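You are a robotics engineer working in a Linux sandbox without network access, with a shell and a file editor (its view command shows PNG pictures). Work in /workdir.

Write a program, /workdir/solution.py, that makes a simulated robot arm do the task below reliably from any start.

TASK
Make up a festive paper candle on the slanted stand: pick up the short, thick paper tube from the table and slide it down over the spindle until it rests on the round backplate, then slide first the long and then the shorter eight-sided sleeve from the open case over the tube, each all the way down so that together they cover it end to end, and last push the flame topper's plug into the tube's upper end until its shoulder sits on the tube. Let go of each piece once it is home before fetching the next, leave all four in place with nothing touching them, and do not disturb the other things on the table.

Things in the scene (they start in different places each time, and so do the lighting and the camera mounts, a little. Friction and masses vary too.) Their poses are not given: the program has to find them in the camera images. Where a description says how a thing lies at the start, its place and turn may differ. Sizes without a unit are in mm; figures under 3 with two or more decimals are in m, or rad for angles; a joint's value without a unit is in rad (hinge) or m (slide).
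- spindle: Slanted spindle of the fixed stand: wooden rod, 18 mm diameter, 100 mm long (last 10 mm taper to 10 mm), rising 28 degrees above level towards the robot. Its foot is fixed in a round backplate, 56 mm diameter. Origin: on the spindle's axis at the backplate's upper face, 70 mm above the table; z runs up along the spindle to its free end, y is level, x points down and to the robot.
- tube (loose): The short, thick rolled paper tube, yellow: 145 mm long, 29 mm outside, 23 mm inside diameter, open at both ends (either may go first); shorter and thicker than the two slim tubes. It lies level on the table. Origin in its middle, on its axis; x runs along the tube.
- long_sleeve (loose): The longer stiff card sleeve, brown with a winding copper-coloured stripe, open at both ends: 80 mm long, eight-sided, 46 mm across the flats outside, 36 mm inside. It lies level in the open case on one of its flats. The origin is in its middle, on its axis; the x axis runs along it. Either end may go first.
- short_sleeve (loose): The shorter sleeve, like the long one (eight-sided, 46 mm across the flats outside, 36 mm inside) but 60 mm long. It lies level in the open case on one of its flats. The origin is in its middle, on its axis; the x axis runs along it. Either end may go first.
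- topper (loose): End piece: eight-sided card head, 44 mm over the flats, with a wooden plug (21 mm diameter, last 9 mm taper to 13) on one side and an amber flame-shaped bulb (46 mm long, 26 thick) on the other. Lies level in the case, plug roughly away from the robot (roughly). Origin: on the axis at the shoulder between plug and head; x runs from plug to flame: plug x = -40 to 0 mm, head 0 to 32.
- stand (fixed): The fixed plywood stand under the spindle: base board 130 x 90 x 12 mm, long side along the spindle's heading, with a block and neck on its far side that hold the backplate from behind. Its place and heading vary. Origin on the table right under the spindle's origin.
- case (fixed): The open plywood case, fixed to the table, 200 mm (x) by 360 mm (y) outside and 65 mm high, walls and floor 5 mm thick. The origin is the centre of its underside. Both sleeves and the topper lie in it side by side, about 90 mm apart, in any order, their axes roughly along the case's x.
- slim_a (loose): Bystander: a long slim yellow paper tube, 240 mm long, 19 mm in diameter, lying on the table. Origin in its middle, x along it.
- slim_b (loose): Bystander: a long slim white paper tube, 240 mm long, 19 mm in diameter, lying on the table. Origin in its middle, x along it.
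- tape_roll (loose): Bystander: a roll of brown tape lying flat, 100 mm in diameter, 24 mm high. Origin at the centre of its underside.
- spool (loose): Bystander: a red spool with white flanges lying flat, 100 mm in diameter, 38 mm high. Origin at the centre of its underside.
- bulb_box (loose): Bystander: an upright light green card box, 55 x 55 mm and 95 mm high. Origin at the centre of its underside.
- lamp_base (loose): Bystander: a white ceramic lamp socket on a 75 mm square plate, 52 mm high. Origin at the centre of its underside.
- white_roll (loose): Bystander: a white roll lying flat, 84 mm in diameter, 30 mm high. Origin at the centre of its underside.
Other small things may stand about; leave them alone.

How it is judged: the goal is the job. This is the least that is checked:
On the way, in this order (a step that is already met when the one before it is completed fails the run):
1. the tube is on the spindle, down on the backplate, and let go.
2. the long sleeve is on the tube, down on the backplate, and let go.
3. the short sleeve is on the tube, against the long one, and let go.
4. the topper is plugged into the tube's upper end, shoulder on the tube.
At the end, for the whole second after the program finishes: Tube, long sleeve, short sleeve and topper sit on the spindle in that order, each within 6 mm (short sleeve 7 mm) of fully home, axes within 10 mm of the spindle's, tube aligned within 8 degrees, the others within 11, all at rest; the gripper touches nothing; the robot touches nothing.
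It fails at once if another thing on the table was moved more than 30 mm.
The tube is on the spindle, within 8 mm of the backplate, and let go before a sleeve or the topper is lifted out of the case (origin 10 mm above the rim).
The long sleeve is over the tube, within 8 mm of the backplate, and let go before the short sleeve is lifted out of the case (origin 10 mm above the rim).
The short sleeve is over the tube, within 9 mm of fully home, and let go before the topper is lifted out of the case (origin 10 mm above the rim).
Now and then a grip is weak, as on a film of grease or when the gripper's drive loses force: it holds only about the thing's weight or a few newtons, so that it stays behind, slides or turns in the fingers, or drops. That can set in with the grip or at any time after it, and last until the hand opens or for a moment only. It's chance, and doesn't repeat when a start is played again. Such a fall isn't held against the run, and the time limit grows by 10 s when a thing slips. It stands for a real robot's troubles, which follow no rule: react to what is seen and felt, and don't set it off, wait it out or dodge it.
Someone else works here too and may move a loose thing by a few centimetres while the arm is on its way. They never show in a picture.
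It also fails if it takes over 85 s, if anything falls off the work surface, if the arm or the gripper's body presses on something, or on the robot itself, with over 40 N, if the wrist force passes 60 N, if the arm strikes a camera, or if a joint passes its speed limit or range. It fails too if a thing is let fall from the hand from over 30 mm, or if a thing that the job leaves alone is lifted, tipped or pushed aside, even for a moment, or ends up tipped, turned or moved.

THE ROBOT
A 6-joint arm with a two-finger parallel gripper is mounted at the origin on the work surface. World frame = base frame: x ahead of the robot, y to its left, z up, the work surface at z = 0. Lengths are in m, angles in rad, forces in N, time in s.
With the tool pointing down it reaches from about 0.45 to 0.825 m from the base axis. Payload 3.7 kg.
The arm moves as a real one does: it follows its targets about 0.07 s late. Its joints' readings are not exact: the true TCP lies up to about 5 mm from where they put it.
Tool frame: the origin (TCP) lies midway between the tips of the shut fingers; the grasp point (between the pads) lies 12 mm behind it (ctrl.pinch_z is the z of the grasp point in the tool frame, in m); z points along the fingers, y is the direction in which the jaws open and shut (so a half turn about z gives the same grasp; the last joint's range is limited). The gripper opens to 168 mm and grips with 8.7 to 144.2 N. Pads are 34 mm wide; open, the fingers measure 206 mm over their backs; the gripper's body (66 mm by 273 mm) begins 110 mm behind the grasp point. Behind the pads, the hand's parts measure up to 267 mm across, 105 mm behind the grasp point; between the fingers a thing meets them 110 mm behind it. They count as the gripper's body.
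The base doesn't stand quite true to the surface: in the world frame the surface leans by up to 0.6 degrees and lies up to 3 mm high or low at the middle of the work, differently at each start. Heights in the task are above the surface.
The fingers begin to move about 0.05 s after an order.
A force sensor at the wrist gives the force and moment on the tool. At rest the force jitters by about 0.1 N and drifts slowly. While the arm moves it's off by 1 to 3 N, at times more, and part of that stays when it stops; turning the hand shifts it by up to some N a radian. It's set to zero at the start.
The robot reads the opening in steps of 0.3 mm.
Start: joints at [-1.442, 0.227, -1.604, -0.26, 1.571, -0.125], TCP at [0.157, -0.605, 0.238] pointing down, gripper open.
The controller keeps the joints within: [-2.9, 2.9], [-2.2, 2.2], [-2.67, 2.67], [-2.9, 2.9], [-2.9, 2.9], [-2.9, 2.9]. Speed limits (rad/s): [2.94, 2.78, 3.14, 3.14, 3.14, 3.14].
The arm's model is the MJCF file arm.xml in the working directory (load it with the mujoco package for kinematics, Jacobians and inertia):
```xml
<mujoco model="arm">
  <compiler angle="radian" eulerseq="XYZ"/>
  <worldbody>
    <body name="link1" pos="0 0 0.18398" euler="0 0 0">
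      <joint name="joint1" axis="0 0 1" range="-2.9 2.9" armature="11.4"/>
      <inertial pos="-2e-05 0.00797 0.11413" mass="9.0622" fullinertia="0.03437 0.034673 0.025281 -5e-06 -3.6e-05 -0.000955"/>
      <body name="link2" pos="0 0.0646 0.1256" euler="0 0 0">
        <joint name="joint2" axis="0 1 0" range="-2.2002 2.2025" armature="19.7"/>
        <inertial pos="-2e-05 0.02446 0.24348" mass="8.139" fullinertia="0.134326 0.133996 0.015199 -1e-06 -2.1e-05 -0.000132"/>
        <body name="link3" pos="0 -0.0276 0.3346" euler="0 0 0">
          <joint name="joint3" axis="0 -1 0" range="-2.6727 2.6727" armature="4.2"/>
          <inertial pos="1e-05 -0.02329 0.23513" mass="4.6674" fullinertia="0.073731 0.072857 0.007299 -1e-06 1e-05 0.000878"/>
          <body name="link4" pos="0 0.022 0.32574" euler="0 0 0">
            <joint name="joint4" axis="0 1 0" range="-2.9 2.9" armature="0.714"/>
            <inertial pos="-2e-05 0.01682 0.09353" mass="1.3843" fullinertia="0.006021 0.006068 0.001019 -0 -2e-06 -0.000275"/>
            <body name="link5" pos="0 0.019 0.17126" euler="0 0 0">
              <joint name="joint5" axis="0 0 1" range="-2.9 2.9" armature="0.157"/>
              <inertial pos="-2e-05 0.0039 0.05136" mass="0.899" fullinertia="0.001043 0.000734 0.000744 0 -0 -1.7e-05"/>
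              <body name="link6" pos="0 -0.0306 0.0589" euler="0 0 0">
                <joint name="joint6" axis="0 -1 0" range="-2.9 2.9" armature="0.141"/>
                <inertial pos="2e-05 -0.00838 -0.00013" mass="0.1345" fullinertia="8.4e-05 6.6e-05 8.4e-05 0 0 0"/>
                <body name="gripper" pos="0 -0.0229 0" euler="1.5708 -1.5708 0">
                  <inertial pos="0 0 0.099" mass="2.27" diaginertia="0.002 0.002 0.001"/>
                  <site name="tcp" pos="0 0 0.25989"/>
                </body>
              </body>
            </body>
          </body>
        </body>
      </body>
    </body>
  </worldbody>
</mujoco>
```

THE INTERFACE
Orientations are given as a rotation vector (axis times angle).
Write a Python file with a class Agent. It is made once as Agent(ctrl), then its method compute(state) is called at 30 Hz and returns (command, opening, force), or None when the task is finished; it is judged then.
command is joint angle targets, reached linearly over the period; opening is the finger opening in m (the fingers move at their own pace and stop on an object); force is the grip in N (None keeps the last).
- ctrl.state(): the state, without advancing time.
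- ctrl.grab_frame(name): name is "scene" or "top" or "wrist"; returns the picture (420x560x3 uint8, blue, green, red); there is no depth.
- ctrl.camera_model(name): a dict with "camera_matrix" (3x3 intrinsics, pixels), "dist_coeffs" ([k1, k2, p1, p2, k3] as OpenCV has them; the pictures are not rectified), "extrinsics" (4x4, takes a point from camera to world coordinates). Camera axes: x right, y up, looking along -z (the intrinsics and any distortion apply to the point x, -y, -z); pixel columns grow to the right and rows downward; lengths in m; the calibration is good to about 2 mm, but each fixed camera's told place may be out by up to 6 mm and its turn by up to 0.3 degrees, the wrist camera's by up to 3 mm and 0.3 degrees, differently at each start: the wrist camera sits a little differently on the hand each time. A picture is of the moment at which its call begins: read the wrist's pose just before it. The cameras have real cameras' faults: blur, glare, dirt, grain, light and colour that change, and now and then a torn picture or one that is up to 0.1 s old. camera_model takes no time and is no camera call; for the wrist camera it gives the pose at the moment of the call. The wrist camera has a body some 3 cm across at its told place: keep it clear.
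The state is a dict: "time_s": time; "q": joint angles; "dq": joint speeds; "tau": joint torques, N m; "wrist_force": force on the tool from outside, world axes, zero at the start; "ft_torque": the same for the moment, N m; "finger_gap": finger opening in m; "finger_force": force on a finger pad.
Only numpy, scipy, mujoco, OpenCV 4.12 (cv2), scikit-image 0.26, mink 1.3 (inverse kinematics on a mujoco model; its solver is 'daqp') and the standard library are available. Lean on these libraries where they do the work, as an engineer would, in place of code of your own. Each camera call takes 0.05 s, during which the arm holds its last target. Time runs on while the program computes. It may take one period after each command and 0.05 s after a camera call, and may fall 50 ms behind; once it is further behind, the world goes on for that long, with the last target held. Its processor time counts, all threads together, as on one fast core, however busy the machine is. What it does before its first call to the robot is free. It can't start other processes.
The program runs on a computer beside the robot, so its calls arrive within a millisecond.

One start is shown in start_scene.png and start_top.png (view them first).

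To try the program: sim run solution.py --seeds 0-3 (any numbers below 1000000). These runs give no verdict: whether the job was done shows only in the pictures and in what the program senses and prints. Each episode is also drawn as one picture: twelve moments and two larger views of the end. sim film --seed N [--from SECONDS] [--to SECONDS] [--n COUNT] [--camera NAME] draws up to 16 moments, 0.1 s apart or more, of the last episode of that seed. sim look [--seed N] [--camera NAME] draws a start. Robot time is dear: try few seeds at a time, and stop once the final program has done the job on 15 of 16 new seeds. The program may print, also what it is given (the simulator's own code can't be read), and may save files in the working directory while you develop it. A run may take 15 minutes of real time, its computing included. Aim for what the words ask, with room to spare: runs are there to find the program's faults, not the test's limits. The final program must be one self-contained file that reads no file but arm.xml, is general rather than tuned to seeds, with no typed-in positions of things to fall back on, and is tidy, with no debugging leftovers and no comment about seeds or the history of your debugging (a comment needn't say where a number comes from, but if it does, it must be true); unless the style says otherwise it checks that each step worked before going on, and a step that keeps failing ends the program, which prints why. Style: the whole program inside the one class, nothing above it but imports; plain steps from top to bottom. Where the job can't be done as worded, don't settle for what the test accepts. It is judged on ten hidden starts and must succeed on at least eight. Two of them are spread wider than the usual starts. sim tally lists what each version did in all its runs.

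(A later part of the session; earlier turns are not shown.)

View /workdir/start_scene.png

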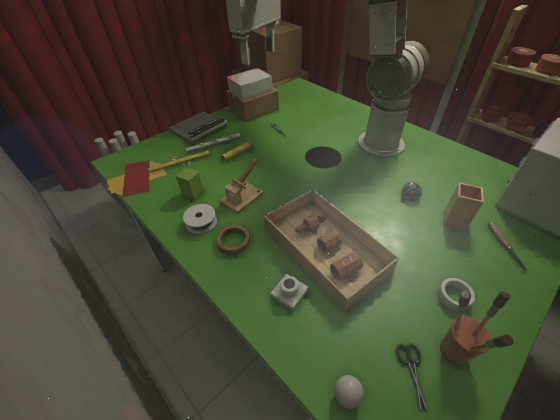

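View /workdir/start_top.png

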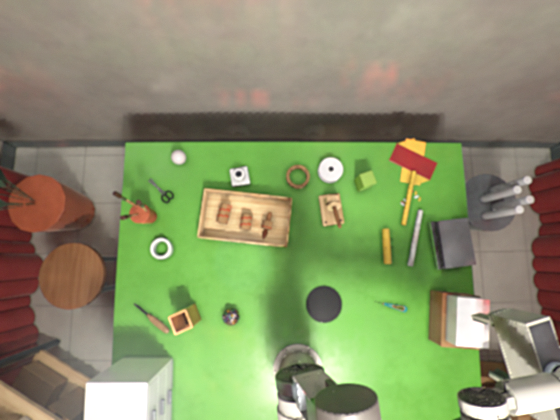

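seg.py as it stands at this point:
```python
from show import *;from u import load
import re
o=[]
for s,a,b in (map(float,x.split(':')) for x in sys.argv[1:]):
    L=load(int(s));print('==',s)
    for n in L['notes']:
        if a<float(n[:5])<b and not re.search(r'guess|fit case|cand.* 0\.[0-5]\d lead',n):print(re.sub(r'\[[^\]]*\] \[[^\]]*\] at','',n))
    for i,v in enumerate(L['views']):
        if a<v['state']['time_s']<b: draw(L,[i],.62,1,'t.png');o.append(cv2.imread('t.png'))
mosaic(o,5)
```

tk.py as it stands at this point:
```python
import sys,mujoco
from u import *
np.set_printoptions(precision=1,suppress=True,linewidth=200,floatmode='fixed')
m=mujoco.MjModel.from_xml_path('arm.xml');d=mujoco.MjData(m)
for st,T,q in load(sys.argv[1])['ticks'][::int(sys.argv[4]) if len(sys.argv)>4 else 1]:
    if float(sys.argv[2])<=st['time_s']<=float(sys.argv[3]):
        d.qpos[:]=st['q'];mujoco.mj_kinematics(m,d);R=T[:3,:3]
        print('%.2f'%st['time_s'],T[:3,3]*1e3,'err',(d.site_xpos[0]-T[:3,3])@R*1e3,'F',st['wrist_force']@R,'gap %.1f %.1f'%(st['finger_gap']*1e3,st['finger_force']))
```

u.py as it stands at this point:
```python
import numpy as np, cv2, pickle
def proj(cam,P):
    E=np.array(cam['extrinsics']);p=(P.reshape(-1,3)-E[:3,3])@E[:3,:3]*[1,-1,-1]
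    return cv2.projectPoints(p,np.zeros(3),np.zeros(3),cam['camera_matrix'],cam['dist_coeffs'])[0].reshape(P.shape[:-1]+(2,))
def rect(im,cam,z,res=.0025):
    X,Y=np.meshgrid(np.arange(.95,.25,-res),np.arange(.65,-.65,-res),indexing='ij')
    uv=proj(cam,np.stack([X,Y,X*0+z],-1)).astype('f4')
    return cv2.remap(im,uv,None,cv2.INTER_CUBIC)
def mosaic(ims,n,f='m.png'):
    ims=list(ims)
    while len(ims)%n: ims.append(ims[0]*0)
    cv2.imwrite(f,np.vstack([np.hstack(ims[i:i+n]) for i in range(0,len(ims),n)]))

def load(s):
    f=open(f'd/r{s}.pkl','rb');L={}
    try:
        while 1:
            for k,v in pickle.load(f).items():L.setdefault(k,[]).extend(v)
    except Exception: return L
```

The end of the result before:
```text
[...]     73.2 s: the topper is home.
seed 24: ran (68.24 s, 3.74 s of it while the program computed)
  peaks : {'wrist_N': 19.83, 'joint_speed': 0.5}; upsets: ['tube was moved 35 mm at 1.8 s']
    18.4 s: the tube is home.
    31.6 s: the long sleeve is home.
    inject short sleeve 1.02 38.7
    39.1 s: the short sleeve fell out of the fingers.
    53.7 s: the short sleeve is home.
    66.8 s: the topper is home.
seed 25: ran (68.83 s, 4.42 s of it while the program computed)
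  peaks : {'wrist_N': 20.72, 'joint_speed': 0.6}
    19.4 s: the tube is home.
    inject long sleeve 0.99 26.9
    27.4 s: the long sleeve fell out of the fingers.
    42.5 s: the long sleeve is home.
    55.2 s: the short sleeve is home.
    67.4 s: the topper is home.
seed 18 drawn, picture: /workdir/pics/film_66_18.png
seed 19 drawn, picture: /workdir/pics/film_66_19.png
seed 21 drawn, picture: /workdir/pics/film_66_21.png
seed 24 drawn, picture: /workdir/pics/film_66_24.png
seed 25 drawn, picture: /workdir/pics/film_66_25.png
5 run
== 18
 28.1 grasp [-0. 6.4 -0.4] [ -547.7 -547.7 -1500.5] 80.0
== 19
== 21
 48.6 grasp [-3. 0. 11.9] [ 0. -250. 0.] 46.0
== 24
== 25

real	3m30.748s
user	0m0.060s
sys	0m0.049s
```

```bash
cd /workdir; python seg.py 18:60:70 19:39:43 21:42:47.2; python tk.py 18 60.5 64 8| sed 's/err.*F/F/';python tk.py 21 43 47.2 8| sed 's/err.*F/F/'; python - <<'E'
from u import *
import collections,re
H=collections.defaultdict(list)
for s in range(10,26):
    L=load(s)
    for n in L['notes']:
        m=re.search(r'slip (.*) (-?\d+) (-?[\d.]+)',n)
        if m:H[m[1]].append((int(m[2]),float(m[3])))
    K=L['ticks'];F=np.array([np.linalg.norm(k[0]['wrist_force']) for k in K]);print(s,round(F.max()),round(K[F.argmax()][0]['time_s'],1),[n[6:] for n in L['notes'] if re.search('home|seen',n)])
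for k,v in H.items():print(k,sorted(collections.Counter(a for a,b in v).items()),sorted(b for a,b in v)[:8])
E
```

View /workdir/m.png

```bash
cd /workdir; sed -n 1,400p solution.py
```

```text
== 18.0
 61.9 slip short sleeve 0 0.86
 63.6 slip short sleeve 0 0.34
 63.7 slip short sleeve 0 0.34
 63.8 slip short sleeve 0 0.34
 68.5 cand short sleeve 1.10 lead 0.61 [512.2 418.2  27.3]
 68.5  fit short sleeve v[35] sup 0.69  [511.2 418.7  27.3]
 68.5 cand short sleeve 0.67 lead 0.20 [426.2 598.2  24.8]
 68.5 cand short sleeve on end 0.83 lead 0.34 [516.2 418.2  34.3]
 68.5  fit short sleeve on end v[35] sup 0.48  [516.  418.8  34.3]
 68.5 cand short sleeve on end 0.60 lead 0.20 [420.2 590.2  31.8]
 68.5 grasp [ 0.  0. 16.] [0. 0. 0.] 46.0
== 19.0
 39.1 slip short sleeve -8 0.21
 40.4 cand short sleeve 1.43 lead 0.20 [476.9 105.9  22.6]
 40.4  fit short sleeve v[25] sup 0.96  [476.2 105.9  22.6]
 40.4 cand short sleeve on end 1.29 lead 0.20 [472.9 103.9  29.6]
 40.4  fit short sleeve on end v[25] sup 0.35  [471.7 104.   29.6]
== 21.0
 45.4 slip short sleeve 0 1.00
 46.9 slip short sleeve -8 0.92
 46.9 slip short sleeve -8 0.92
 47.0 slip short sleeve -8 0.92
60.66 [513.3 420.4  10.1] F [0.2 1.7 0.2] gap 45.8 20.0
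61.08 [513.3 420.4  24.5] F [0.7 1.3 2.4] gap 45.8 20.0
61.34 [513.3 420.4  94.6] F [-0.1  2.0  2.3] gap 45.8 20.0
61.61 [513.3 420.4 169.8] F [-0.5  1.4 -1.6] gap 45.8 20.0
61.88 [513.3 420.4 190.0] F [ 0.3  1.6 -2.1] gap 45.8 20.0
62.19 [512.7 410.2 190.0] F [ 0.0 -0.0  0.2] gap 45.8 20.0
62.46 [509.2 346.4 189.7] F [ 1.2 -0.9 -0.2] gap 45.8 20.0
62.73 [502.9 232.7 189.3] F [-0.3  1.7 -0.5] gap 45.8 20.0
62.99 [496.5 115.5 188.9] F [ 1.8  1.6 -0.4] gap 45.8 20.0
63.26 [492.6  44.0 188.6] F [ 0.7  3.3 -0.1] gap 45.8 20.0
63.52 [491.7  29.3 188.6] F [ 0.3  3.0 -0.1] gap 45.8 20.0
63.94 [492.1  36.5 188.6] F [-0.1  2.9  0.1] gap 45.8 20.0
43.07 [618.6 251.2  10.6] F [-0.8 -0.1 -0.1] gap 58.0 0.0
43.33 [618.6 251.2  10.6] F [-1.0 -0.2 -0.2] gap 50.5 0.0
43.75 [618.6 251.2  11.4] F [-0.9 -0.2  0.7] gap 45.8 20.0
44.02 [618.6 251.2  35.8] F [-0.3 -0.0  2.3] gap 45.8 20.0
44.28 [618.6 251.2  96.0] F [-1.2 -0.2  1.7] gap 45.8 20.0
44.55 [618.6 251.2 158.9] F [-0.1  0.3 -0.2] gap 45.8 20.0
44.82 [618.6 251.2 188.4] F [-1.8 -0.2 -1.1] gap 45.8 20.0
45.08 [618.6 251.2 190.0] F [-0.9 -0.0  0.7] gap 45.8 20.0
45.55 [616.4 247.9 190.0] F [-0.8 -0.7  0.6] gap 45.8 20.0
45.82 [590.4 209.6 190.0] F [ 0.9 -1.4 -0.6] gap 45.8 6.8
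46.08 [538.4 133.0 190.0] F [-1.8 -1.6  0.9] gap 45.8 20.0
46.35 [486.5  56.4 190.1] F [-0.3  0.5  0.7] gap 45.8 20.0
46.62 [460.5  18.2 190.1] F [-1.8  1.9  1.1] gap 45.8 20.0
46.93 [458.2  14.9 190.1] F [-1.0 -0.0  1.0] gap 45.8 20.0
10 32 18.3 ['home True 1.3', 'seen short 0.9', 'home True 1.3', 'seen short 0.5', 'home True 1.7', 'seen short 0.6', 'home True 1.8', 'seen short 2.4']
11 23 50.0 ['home True 0.7', 'seen short 0.2', 'home False -6.3', 'seen short 0.2', 'home True 0.9', 'seen short 0.2', 'home True 0.9', 'seen short 2.0']
12 26 24.9 ['home True 0.3', 'seen short 0.6', 'home True 1.5', 'seen short 0.6', 'home True -0.6', 'seen short 0.7', 'home True 1.6', 'seen short 2.6']
13 37 17.4 ['home True 0.0', 'seen short 0.1']
14 24 65.5 ['home True 0.6', 'seen short 0.8', 'home True 2.2', 'seen short 1.0', 'home True 1.0', 'seen short 1.0', 'home True 2.1', 'seen short 2.5']
15 25 17.1 ['home True 0.3', 'seen short 0.4']
16 23 53.2 ['home True 0.9', 'seen short 0.4', 'home True 0.1', 'seen short 0.5', 'home True 0.9', 'seen short 0.4', 'home True 0.8', 'seen short 2.0']
17 26 17.1 ['home True 0.1', 'seen short 0.3', 'home True 0.5', 'seen short 0.4', 'home True 0.0', 'seen short 0.5', 'home True 0.4', 'seen short 1.9']
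18 27 80.8 ['home True 1.3', 'seen short 0.4', 'home True 1.4', 'seen short 0.5', 'home True 0.6', 'seen short 0.6']
19 20 30.3 ['home True 1.2', 'seen short 0.4', 'home True 1.1', 'seen short 0.4']
20 25 66.9 ['home True -0.3', 'seen short 0.2', 'home True 0.9', 'seen short 0.2', 'home True 0.1', 'seen short 2.7', 'home True 1.1', 'seen short 1.9']
21 24 17.1 ['home True 0.5', 'seen short 0.7', 'home True 1.1', 'seen short 0.7', 'home True 1.6', 'seen short 0.7', 'home True 1.4', 'seen short 2.1']
22 26 49.6 ['home True 0.9', 'seen short 1.0', 'home True 1.7', 'seen short 1.1', 'home True 1.4', 'seen short 0.9', 'home True 2.2', 'seen short 2.6']
23 26 39.7 ['home True 0.4', 'seen short 0.7', 'home True 0.8', 'seen short 0.7', 'home True 1.4', 'seen short 0.8', 'home True 1.7', 'seen short 2.4']
24 24 16.9 ['home True 0.3', 'seen short 0.1', 'home True 0.6', 'seen short 0.2', 'home True -0.3', 'seen short 0.2', 'home True -4.8', 'seen short 1.8']
25 24 41.0 ['home True 0.7', 'seen short 0.9', 'home True 1.6', 'seen short 0.8', 'home True 1.3', 'seen short 0.9', 'home True 1.8', 'seen short 2.6']
tube [(-2, 1), (0, 17), (1, 19), (2, 2), (3, 3), (4, 2), (5, 4), (6, 2)] [0.66, 0.68, 0.75, 0.78, 0.78, 0.79, 0.79, 0.81]
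long sleeve [(-12, 1), (-4, 3), (-3, 1), (0, 48), (1, 1), (6, 1)] [-0.11, -0.1, 0.1, 0.42, 0.43, 0.88, 0.89, 0.9]
short sleeve [(-8, 4), (-7, 1), (-3, 1), (-1, 2), (0, 45)] [0.2, 0.21, 0.34, 0.34, 0.34, 0.57, 0.58, 0.7]
topper [(-3, 1), (-1, 2), (0, 35)] [0.47, 0.57, 0.58, 0.6, 0.61, 0.66, 0.69, 0.69]
```

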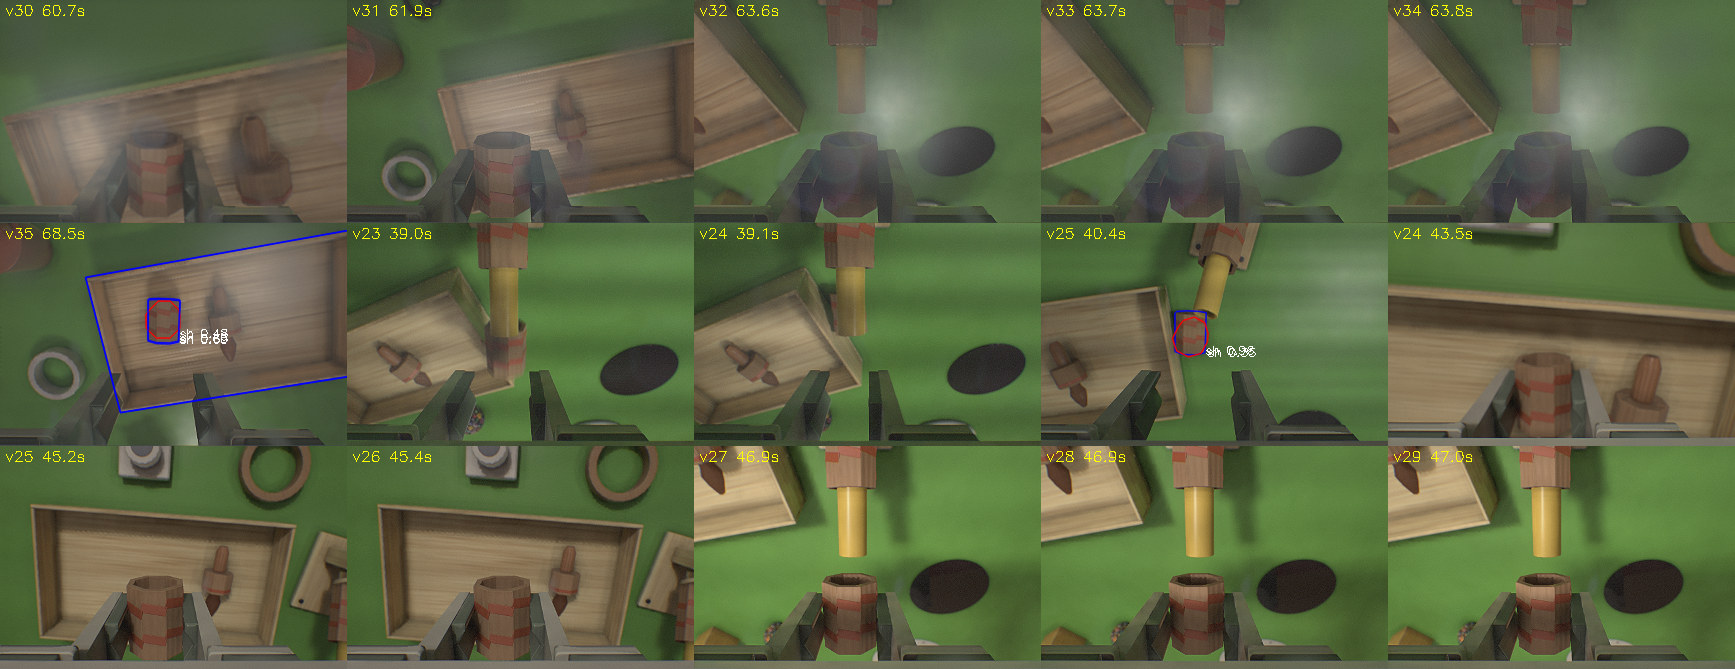

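```text
from collections import deque
from types import SimpleNamespace

import cv2
import mink
import mujoco
import numpy as np
from scipy.optimize import least_squares
from scipy.spatial.transform import Rotation, Slerp
from skimage.feature import peak_local_max


class Agent:
    """Builds the paper candle.

    The steps are generators that yield one command per control period. Poses are 4x4 matrices.
    The pieces and the spindle have frames like the tool's: x along the axis in the direction of
    sliding on, y level, z downward. A piece's origin is where it is gripped.
    """

    PERIOD = 1 / 30
    SLANT = np.radians(28)
    TRAVEL_HEIGHT = 0.19
    GRIP, LIGHT_GRIP = 20.0, 9.0
    TRIES = 4

    class Mishap(Exception):
        """Something went wrong with a piece, and another try may put it right."""

    def __init__(self, ctrl):
        cv2.setNumThreads(1)
        self.ctrl = ctrl
        self.arm = mink.Configuration(mujoco.MjModel.from_xml_path("arm.xml"))
        self.tcp_task = mink.FrameTask("tcp", "site", position_cost=1.0, orientation_cost=0.3)
        self.limits = [mink.ConfigurationLimit(self.arm.model, min_distance_from_limits=0.03)]

        # Each shape is a list of convex solids, each solid an array of its corners.
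        self.shapes = {
            "tube": [self.lathe([(-0.0725, 0.0285), (0.0725, 0.0285)])],
            "long sleeve": [self.lathe([(-0.04, 0.046), (0.04, 0.046)], 8)],
            "short sleeve": [self.lathe([(-0.03, 0.046), (0.03, 0.046)], 8)],
            "topper": [self.lathe([(-0.016, 0.044), (0.016, 0.044)], 8),
                       self.lathe([(-0.016, 0.012), (-0.034, 0.0255), (-0.049, 0.016), (-0.0605, 0.006)]),
                       self.lathe([(0.016, 0.021), (0.047, 0.021), (0.056, 0.013)])],
            "spindle": [self.lathe([(0, 0.018), (-0.09, 0.018), (-0.1, 0.01)])],
            "stand": [self.box(0.13, 0.09, 0.012)],
            "case": [self.box(0.2, 0.36, 0.065)],
        }
        for name in ("long sleeve", "short sleeve"):
            self.shapes[f"{name} on end"] = [self.shapes[name][0][:, ::-1]]
        # front: x of the leading end. mouth: x on the spindle where that end first meets the candle.
        # home: x of the origin on the spindle. sag: how far the piece rests below the spindle's axis.
        self.pieces = [
            SimpleNamespace(name="tube", width=0.029, front=0.0725, mouth=-0.1, home=-0.0725, sag=0.0025),
            SimpleNamespace(name="long sleeve", width=0.046, front=0.04, mouth=-0.145, home=-0.04, sag=0.006),
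            SimpleNamespace(name="short sleeve", width=0.046, front=0.03, mouth=-0.145, home=-0.11, sag=0.006),
            SimpleNamespace(name="topper", width=0.044, front=0.056, mouth=-0.145, home=-0.161, sag=0.005),
        ]
        self.camera_fix = np.eye(4)
        self.case = self.spindle = self.carried = None
        self.table_height = 0.0

        self.state = ctrl.state()
        self.joints = np.array(self.state["q"])
        self.recent = deque([self.joints] * 5, maxlen=5)
        self.target = self.tool()
        self.opening, self.force = self.state["finger_gap"], self.GRIP
        self.steps = self.build_candle()

    def compute(self, state):
        self.state = state
        try:
            return next(self.steps, None)
        except RuntimeError as reason:
            print(f"Stopped: {reason}.")
            return None

    # ---- The job ----

    def build_candle(self):
        views = [self.picture("top"), self.picture("scene")]
        self.case = self.survey("case", views)[0]
        tube = self.survey("tube", views)[0]
        yield from self.measure_spindle(self.survey("stand", views))
        for piece in self.pieces:
            piece.place = tube if piece.name == "tube" else self.case
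            piece.first_place, piece.crowded = None, False
            for _ in range(self.TRIES):
                try:
                    overview = yield from self.find(piece)
                    yield from self.pick_up(piece, overview)
                    yield from self.slide_on(piece)
                    yield from self.seat(piece)
                    break
                except self.Mishap as mishap:
                    self.report(piece, mishap)
                    yield from self.put_back(piece)
            else:
                raise RuntimeError(f"{self.TRIES} tries at the {piece.name} failed")
            self.report(piece, "is home")

    def measure_spindle(self, guesses):
        """Find the stand, calibrate the camera on the fingers, then view the spindle from both sides."""
        self.opening = 0.1
        shape = self.shapes["spindle"]
        for guess in guesses[:1] + guesses:
            yield from self.move(self.lookout(guess, self.TRAVEL_HEIGHT))
            views = [(yield from self.look())]
            stand = self.detect(["stand"], views[0], guess, 0.06)
            if stand is None:
                continue
            spindle = stand.pose @ self.pose([0, 0, -0.064], [0, -self.SLANT, 0])
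            spindle, support = self.match(shape, spindle, views, [3, 3, 1, 0, 0, 2])
            if support < 0.3:
                continue
            for roll in (-0.5, 0.5):
                sides = [spindle @ self.pose(turn=[roll, 0, 0]) @ self.pose([-0.105, 0, -0.06], [0, tilt, 0])
                         for tilt in (0, 0.2, 0.4)]
                yield from self.move(next((side for side in sides if self.in_easy_reach(side)), sides[-1]))
                views.append((yield from self.look()))
            self.calibrate_camera(views)
            self.spindle, support = self.match(shape, spindle, views[1:], [8, 8, 8, 0, 0.5, 3], reach=10)
            if support > 0.5:
                self.table_height = self.spindle[2, 3] - 0.07
                return
        raise RuntimeError("the spindle was not found")

    def find(self, piece):
        """Look for the piece from above and note how it lies. Returns the picture it was found in."""
        yield from self.rise()
        self.opening = piece.width + 0.02
        may_stand = "sleeve" in piece.name and piece.first_place is not None
        postures = [piece.name, f"{piece.name} on end"] if may_stand else [piece.name]
        for place, aside, height in self.lookouts(piece):
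            yield from self.move(self.lookout(self.pose(aside) @ place, height))
            view = self.without_candle((yield from self.look()), piece)
            if self.in_case(place[:3, 3]):
                self.measure_case(view)
            found = self.detect(postures, view, place, 0.85 * height)
            if found:
                piece.posture, piece.place = found.name, found.pose
                if piece.first_place is None:
                    piece.first_place = piece.place
                return view
        raise RuntimeError(f"the {piece.name} was not found")

    def lookouts(self, piece):
        """Where to look, from how far aside and from what height: ever wider around the expected place."""
        near = [(piece.place, aside, self.TRAVEL_HEIGHT) for aside in ([0, 0, 0], [0.03, 0.13, 0], [0.03, -0.13, 0])]
        sweep = [(self.pose(turn=[0, 0, swing]) @ self.pose([0.55, 0, 0]), [0, 0, 0], 0.36) for swing in (0, 0.6, -0.6)]
        return near + sweep

    def pick_up(self, piece, overview):
        """Look again from just above the piece, since someone may have moved it; then grip and lift it."""
        grasp, span = self.choose_grasp(piece)
        self.opening = span + 0.012
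        untouched = piece.place is piece.first_place
        if not (untouched and self.in_case(piece.place[:3, 3])):
            yield from self.move(self.backed(piece.place @ grasp, self.TRAVEL_HEIGHT))
        top = piece.place[2, 3] + np.vstack(self.shapes[piece.posture])[:, 2].max()
        yield from self.move(self.backed(piece.place @ grasp, top + 0.028))

        view = self.without_candle((yield from self.look()), piece)
        here, nearby = (self.search(piece.posture, [view], piece.place[:2, 3], radius, 0.002)[0] for radius in (0.004, 0.05))
        self.note(f"again {here.score:.2f} {nearby.score:.2f}")
        if here.score < max(nearby.score - 0.15, 0.4):
            raise self.Mishap("is no longer where it was")
        piece.place, _ = self.match_lying(piece.posture, piece.place, [view] if piece.name == "tube" else [overview, view])

        goal = piece.place @ grasp
        piece.crowded = yield from self.move(goal, 12, haste=0.7) if untouched else self.push(goal, 0.03, 12)
        if piece.crowded:
            yield self.command(self.tool())
            raise self.Mishap("has something in the way of the fingers")
        yield from self.grip(piece, piece.place, grasp, span)

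        tip = self.upright(self.spindle @ self.pose([piece.mouth, 0, 0]))
        x, y, _ = self.placed(np.vstack(self.shapes[piece.posture]), np.linalg.inv(tip) @ piece.place).T
        under_candle = y.min() < 0.026 and y.max() > -0.026 and -0.018 < x.max() < 0.1
        if under_candle and self.target[:3, 0] @ tip[:3, 0] > 0.75:
            out = -self.spindle[:3, 0] * (x.max() + 0.018) / np.cos(self.SLANT)
            yield from self.move(self.pose(out) @ self.target, guard=12, haste=0.7)
        yield from self.move(self.backed(self.target, self.TRAVEL_HEIGHT), haste=0.9 if untouched else 0.7)
        if not untouched:
            piece.gripped_view = yield from self.look()
        if span != piece.width or piece.posture != piece.name:
            raise self.Mishap("needs a better grip")
        if abs(grasp[0, 2]) > 0.01 and not all(self.in_easy_reach(self.hand_for(piece, x, drop)) for x, drop in (
                (piece.home, 0), (piece.mouth - piece.front - 0.035, -0.05))):
            raise self.Mishap("needs a better grip")
        yield from self.check_hold(piece)

    def slide_on(self, piece):
        """Line the piece up with the candle and feed its leading end on; if it catches, try higher and lower."""
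        entry = piece.mouth - piece.front
        yield from self.move(self.hand_for(piece, entry - 0.015, -0.05), haste=0.8)
        yield from self.check_hold(piece)
        for drop in (0, -0.0035, 0.0035):
            yield from self.move(self.hand_for(piece, entry - 0.008, drop))
            yield from self.wait(0.1)
            caught = yield from self.push(self.hand_for(piece, entry + 0.014, drop), 0.022, 8)
            slipped = yield from self.slipped(piece, 12)
            if not caught and not slipped:
                return
            yield from self.move(self.hand_for(piece, entry - (0.035 if slipped else 0.008), drop))
            if slipped:
                raise self.Mishap("slipped in the fingers")
        raise self.Mishap("did not go on")

    def seat(self, piece):
        """Push the piece home, let go and look; if it stopped short, grip it again and push once more."""
        for allowance in (0.0035, 0.0045, 0.005):
            self.carried = None
            yield from self.move(self.slid_to(piece, piece.home - 0.005), guard=15, haste=0.8)
            yield from self.wait(0.1)
            stopped = yield from self.push(self.slid_to(piece, piece.home + 0.007), 0.012, 7)
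            felt = (np.linalg.inv(self.spindle) @ self.tool() @ piece.held)[0, 3]
            self.note("home", stopped, piece.home - felt)
            yield from self.let_go(piece.width + 0.03)
            seen = yield from self.inspect(piece)
            if seen is None:
                if stopped and abs(piece.home - felt) < allowance:
                    return
                piece.place = self.spindle @ self.pose([piece.mouth, 0, 0])
                raise self.Mishap("is not on the spindle")
            self.note("seen short", piece.home - seen)
            if piece.home - seen < allowance:
                return
            self.report(piece, f"is {1000 * (piece.home - seen):.0f} mm short of home")
            if allowance < 0.005:
                resting, grasp = self.spindle @ self.pose([seen, 0, piece.sag]), self.pose([0, 0, 0.014])
                yield from self.move(resting @ grasp, guard=12)
                yield from self.grip(piece, resting, grasp, piece.width)
        raise RuntimeError(f"the {piece.name} will not go all the way home")

    def inspect(self, piece):
        """Back away and look straight down on the piece's upper end. Returns its x on the spindle, or None."""
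        shape = self.shapes[piece.name][:2]
        upper_end = piece.home + shape[0][:, 0].min()
        yield from self.move(self.spindle @ self.pose([upper_end - 0.095, 0, -0.045]))
        tube = self.pieces[0]
        for _ in range(2):
            view = yield from self.look()
            if piece is not tube:
                view.hidden |= self.silhouette(self.shapes["tube"], self.spindle @ self.pose([tube.home, 0, 0]), view)
            best, best_support = None, 0.6
            for x in piece.home - np.arange(0, 0.11, 0.007):
                pose, support = self.match(shape, self.spindle @ self.pose([x, 0, piece.sag]), [view], [5, 2, 2, 10, 1, 1])
                if support > best_support:
                    best, best_support = (np.linalg.inv(self.spindle) @ pose)[0, 3], support + 0.1
                if best_support > 0.9:
                    break
            if best is not None:
                return best
        return None

    def put_back(self, piece):
        """If the piece is still in the hand, lay it down where it was first found."""
        if not self.carried:
            return
        laid = piece.first_place @ self.pose([0, 0, -0.002])
        if piece.posture != piece.name:
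            # A sleeve that stood on end is set down leaning so far that it tips onto its side.
            rise = (piece.front + piece.width / 2) * np.sqrt(0.5) - piece.width / 2
            laid = laid @ self.pose([0, 0, -rise], [0, 0, -np.pi / 2]) @ self.pose([0.015, 0, 0], [0, 0.85, 0])
        goal = laid @ np.linalg.inv(piece.held)
        try:
            yield from self.rise(0.06 * (piece.posture != piece.name))
            yield from self.move(self.raised(goal, self.target[2, 3]))
            yield from self.move(self.raised(goal, goal[2, 3] + 0.03), guard=15)
            # Held lightly, a piece that hangs askew turns level as it meets the floor.
            self.force = self.LIGHT_GRIP
            yield from self.push(goal, 0.05, 20)
            yield from self.let_go(piece.span + 0.012)
            piece.place = piece.first_place
        except self.Mishap as mishap:
            self.report(piece, mishap)

    def report(self, piece, news):
        print(f"{self.state['time_s']:.1f} s: the {piece.name} {news}.")

    # ---- Holding ----

    def grasps(self, piece):
        """Ways to grip the piece, the best first: the tool's pose in the piece's frame, and the jaws' span."""
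        def grasp(place, turn, tilt, depth):
            return self.pose(place, [0, 0, turn]) @ self.pose(turn=[0, tilt, 0]) @ self.pose([0, 0, depth])

        def facing_ahead(turns):
            return sorted(turns, key=lambda turn: -(piece.place @ self.pose(turn=[0, 0, turn]))[:3, 0] @ self.spindle[:3, 0])

        if piece.posture != piece.name:
            return [(grasp([0, 0, 0.012 - piece.front], turn, tilt, 0.014), piece.width)
                    for turn in facing_ahead(np.arange(8) * np.pi / 4)[:5] for tilt in (-0.25, 0, -0.6)]
        depth = piece.width / 2 - 0.007
        shifts = [0] if piece.name == "topper" else [0, max(0.018 - piece.front, -0.03)]
        by_the_sides = [(grasp([x, 0, 0], 0, tilt, depth - 0.015 * abs(tilt)), piece.width)
                        for tilt in (0, 0.25, -0.25, 0.5, -0.5) for x in shifts]
        by_the_ends = [(grasp([0, 0, z], turn, tilt, 0.01), 2 * piece.front)
                       for tilt, z in ((0, 0.004), (-0.4, 0), (-0.7, -0.008))
                       for turn in facing_ahead([np.pi / 2, -np.pi / 2]) if "sleeve" in piece.name]
        return by_the_ends + by_the_sides if piece.crowded else by_the_sides + by_the_ends

    def choose_grasp(self, piece):
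        """The best grasp within reach that keeps the hand and its camera clear of the case and the candle."""
        corners = self.box(0.195, 0.355, 0)[[0, 2, 6, 4, 0]] - [0, 0, 0.0325]
        rim = np.vstack([np.linspace(a, b, 60) for a, b in zip(corners, corners[1:])])
        candle = [np.linspace(*np.split(solid, 2), 12).reshape(-1, 3) for solid in self.candle(piece)]
        tops = np.vstack([self.placed(rim, self.case), *candle])
        obstacles = np.vstack([tops * [1, 1, share] for share in np.linspace(0.2, 1, 5)])
        for grasp, span in self.grasps(piece):
            hand = piece.place @ grasp
            x, y, z = self.placed(obstacles, np.linalg.inv(hand)).T
            fingers = (abs(x) < 0.019) & (abs(abs(y) - span / 2 - 0.013) < 0.015) & (z < 0.003)
            slides = (abs(x) < 0.036) & (abs(y) < span / 2 + 0.06) & (z < -0.115)
            body = (abs(x) < 0.038) & (abs(y) < 0.142) & (z < -0.119)
            camera = (abs(x - 0.075) < 0.045) & (abs(y - 0.015) < 0.025) & (z < -0.19)
            clear = not np.any(fingers | slides | body | camera)
            if clear and self.in_easy_reach(hand) and self.in_easy_reach(self.backed(hand, self.TRAVEL_HEIGHT)):
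                self.note("grasp", grasp[:3, 3], cv2.Rodrigues(grasp[:3, :3])[0].ravel(), span)
                return grasp, span
        raise RuntimeError(f"the {piece.name} lies where the hand cannot get at it")

    def candle(self, piece):
        """The solids of the stand and of the pieces that go on before this one, in the world frame."""
        foot = self.upright(self.spindle)
        solids = [self.placed(self.shapes["stand"][0] + [0, 0, 0.064], foot),
                  self.placed(self.lathe([(0, 0.056), (0.045, 0.056)]), self.spindle),
                  self.placed(self.lathe([(0, 0.018), (-0.098, 0.014)]), self.spindle)]
        for before in self.pieces[:[p.name for p in self.pieces].index(piece.name)]:
            solids.append(self.placed(self.shapes[before.name][0] + [before.home, 0, before.sag], self.spindle))
        return solids

    def grip(self, piece, pose, grasp, span):
        """Shut the jaws on the piece at `pose`, and keep a picture of how it sits in them."""
        self.force = self.GRIP
        for _ in range(2):
            yield from self.wait(0.1)
            self.opening = 0.0
            yield from self.wait(0.25 + 7 * max(self.state["finger_gap"] - span, 0))
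            if abs(self.state["finger_gap"] - span) < 0.003 and self.state["finger_force"] > self.GRIP / 2:
                break
            yield from self.let_go(span + 0.012)
        else:
            raise self.Mishap("was not gripped properly")
        # The jaws centre the piece and square it up; along them it stays where it was.
        piece.held = np.linalg.inv(grasp)
        piece.held[:3, 3] = (np.linalg.inv(self.tool()) @ pose)[:3, 3] * [1, 0, 1]
        piece.span, piece.gripped_view, self.carried = span, self.picture("wrist"), piece

    def let_go(self, opening):
        self.carried = None
        yield self.command(self.tool())
        self.opening = opening
        yield from self.wait(0.35)

    def check_hold(self, piece):
        if (yield from self.slipped(piece, 7 if piece.name == "tube" else 4)):
            raise self.Mishap("slipped in the fingers")

    def slipped(self, piece, slack):
        """Whether the piece's stripes (for the tube, its leading end) have moved over `slack` pixels since the grip."""
        if piece.name == "tube":
            mark, tint = self.box(0.024, 0.016, 0) + [piece.front - 0.006, 0, -0.012], self.yellowness
        else:
            length = np.ptp(self.shapes[piece.name][0][:, 0])
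            mark, tint = self.box(min(length, 0.055), 0.028, 0) - [0.001, 0, 0.021], self.redness
        u, v, width, height = cv2.boundingRect(np.float32(
            self.project(mark, piece.gripped_view.tool @ piece.held, piece.gripped_view)))
        before = tint(piece.gripped_view.image[v:v + height, u:u + width])
        for _ in range(3):
            yield self.command(self.target)
            now = tint(self.picture("wrist", 1).image[v - 15:v + height + 15, u:u + width])
            likeness = cv2.matchTemplate(now, before, cv2.TM_CCOEFF_NORMED)
            self.note(f"slip {piece.name} {likeness.argmax() - 15} {likeness.max():.2f}")
            if abs(likeness.argmax() - 15) <= slack and likeness.max() > 0.35:
                return False
        return True

    def hand_for(self, piece, x, drop=0.0):
        """The tool pose that puts the held piece at x on the spindle, centred on what it slides along."""
        sag = 0 if piece.name == "tube" else self.pieces[0].sag
        return self.spindle @ self.pose([x, 0, sag + drop]) @ np.linalg.inv(piece.held)

    def slid_to(self, piece, x):
        """The tool pose that slides the held piece on from where it is to x, easing it down towards its rest."""
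        now = (np.linalg.inv(self.spindle) @ self.target @ piece.held)[0, 3]
        return self.pose(self.spindle[:3, :3] @ [x - now, 0, 0.0008]) @ self.target

    def note(self, *a):
        pass

    # ---- Moving ----

    def tool(self):
        """The tool's pose by the joint readings."""
        self.arm.update(np.array(self.state["q"]))
        return self.arm.get_transform_frame_to_world("tcp", "site").as_matrix()

    def solve(self, pose):
```

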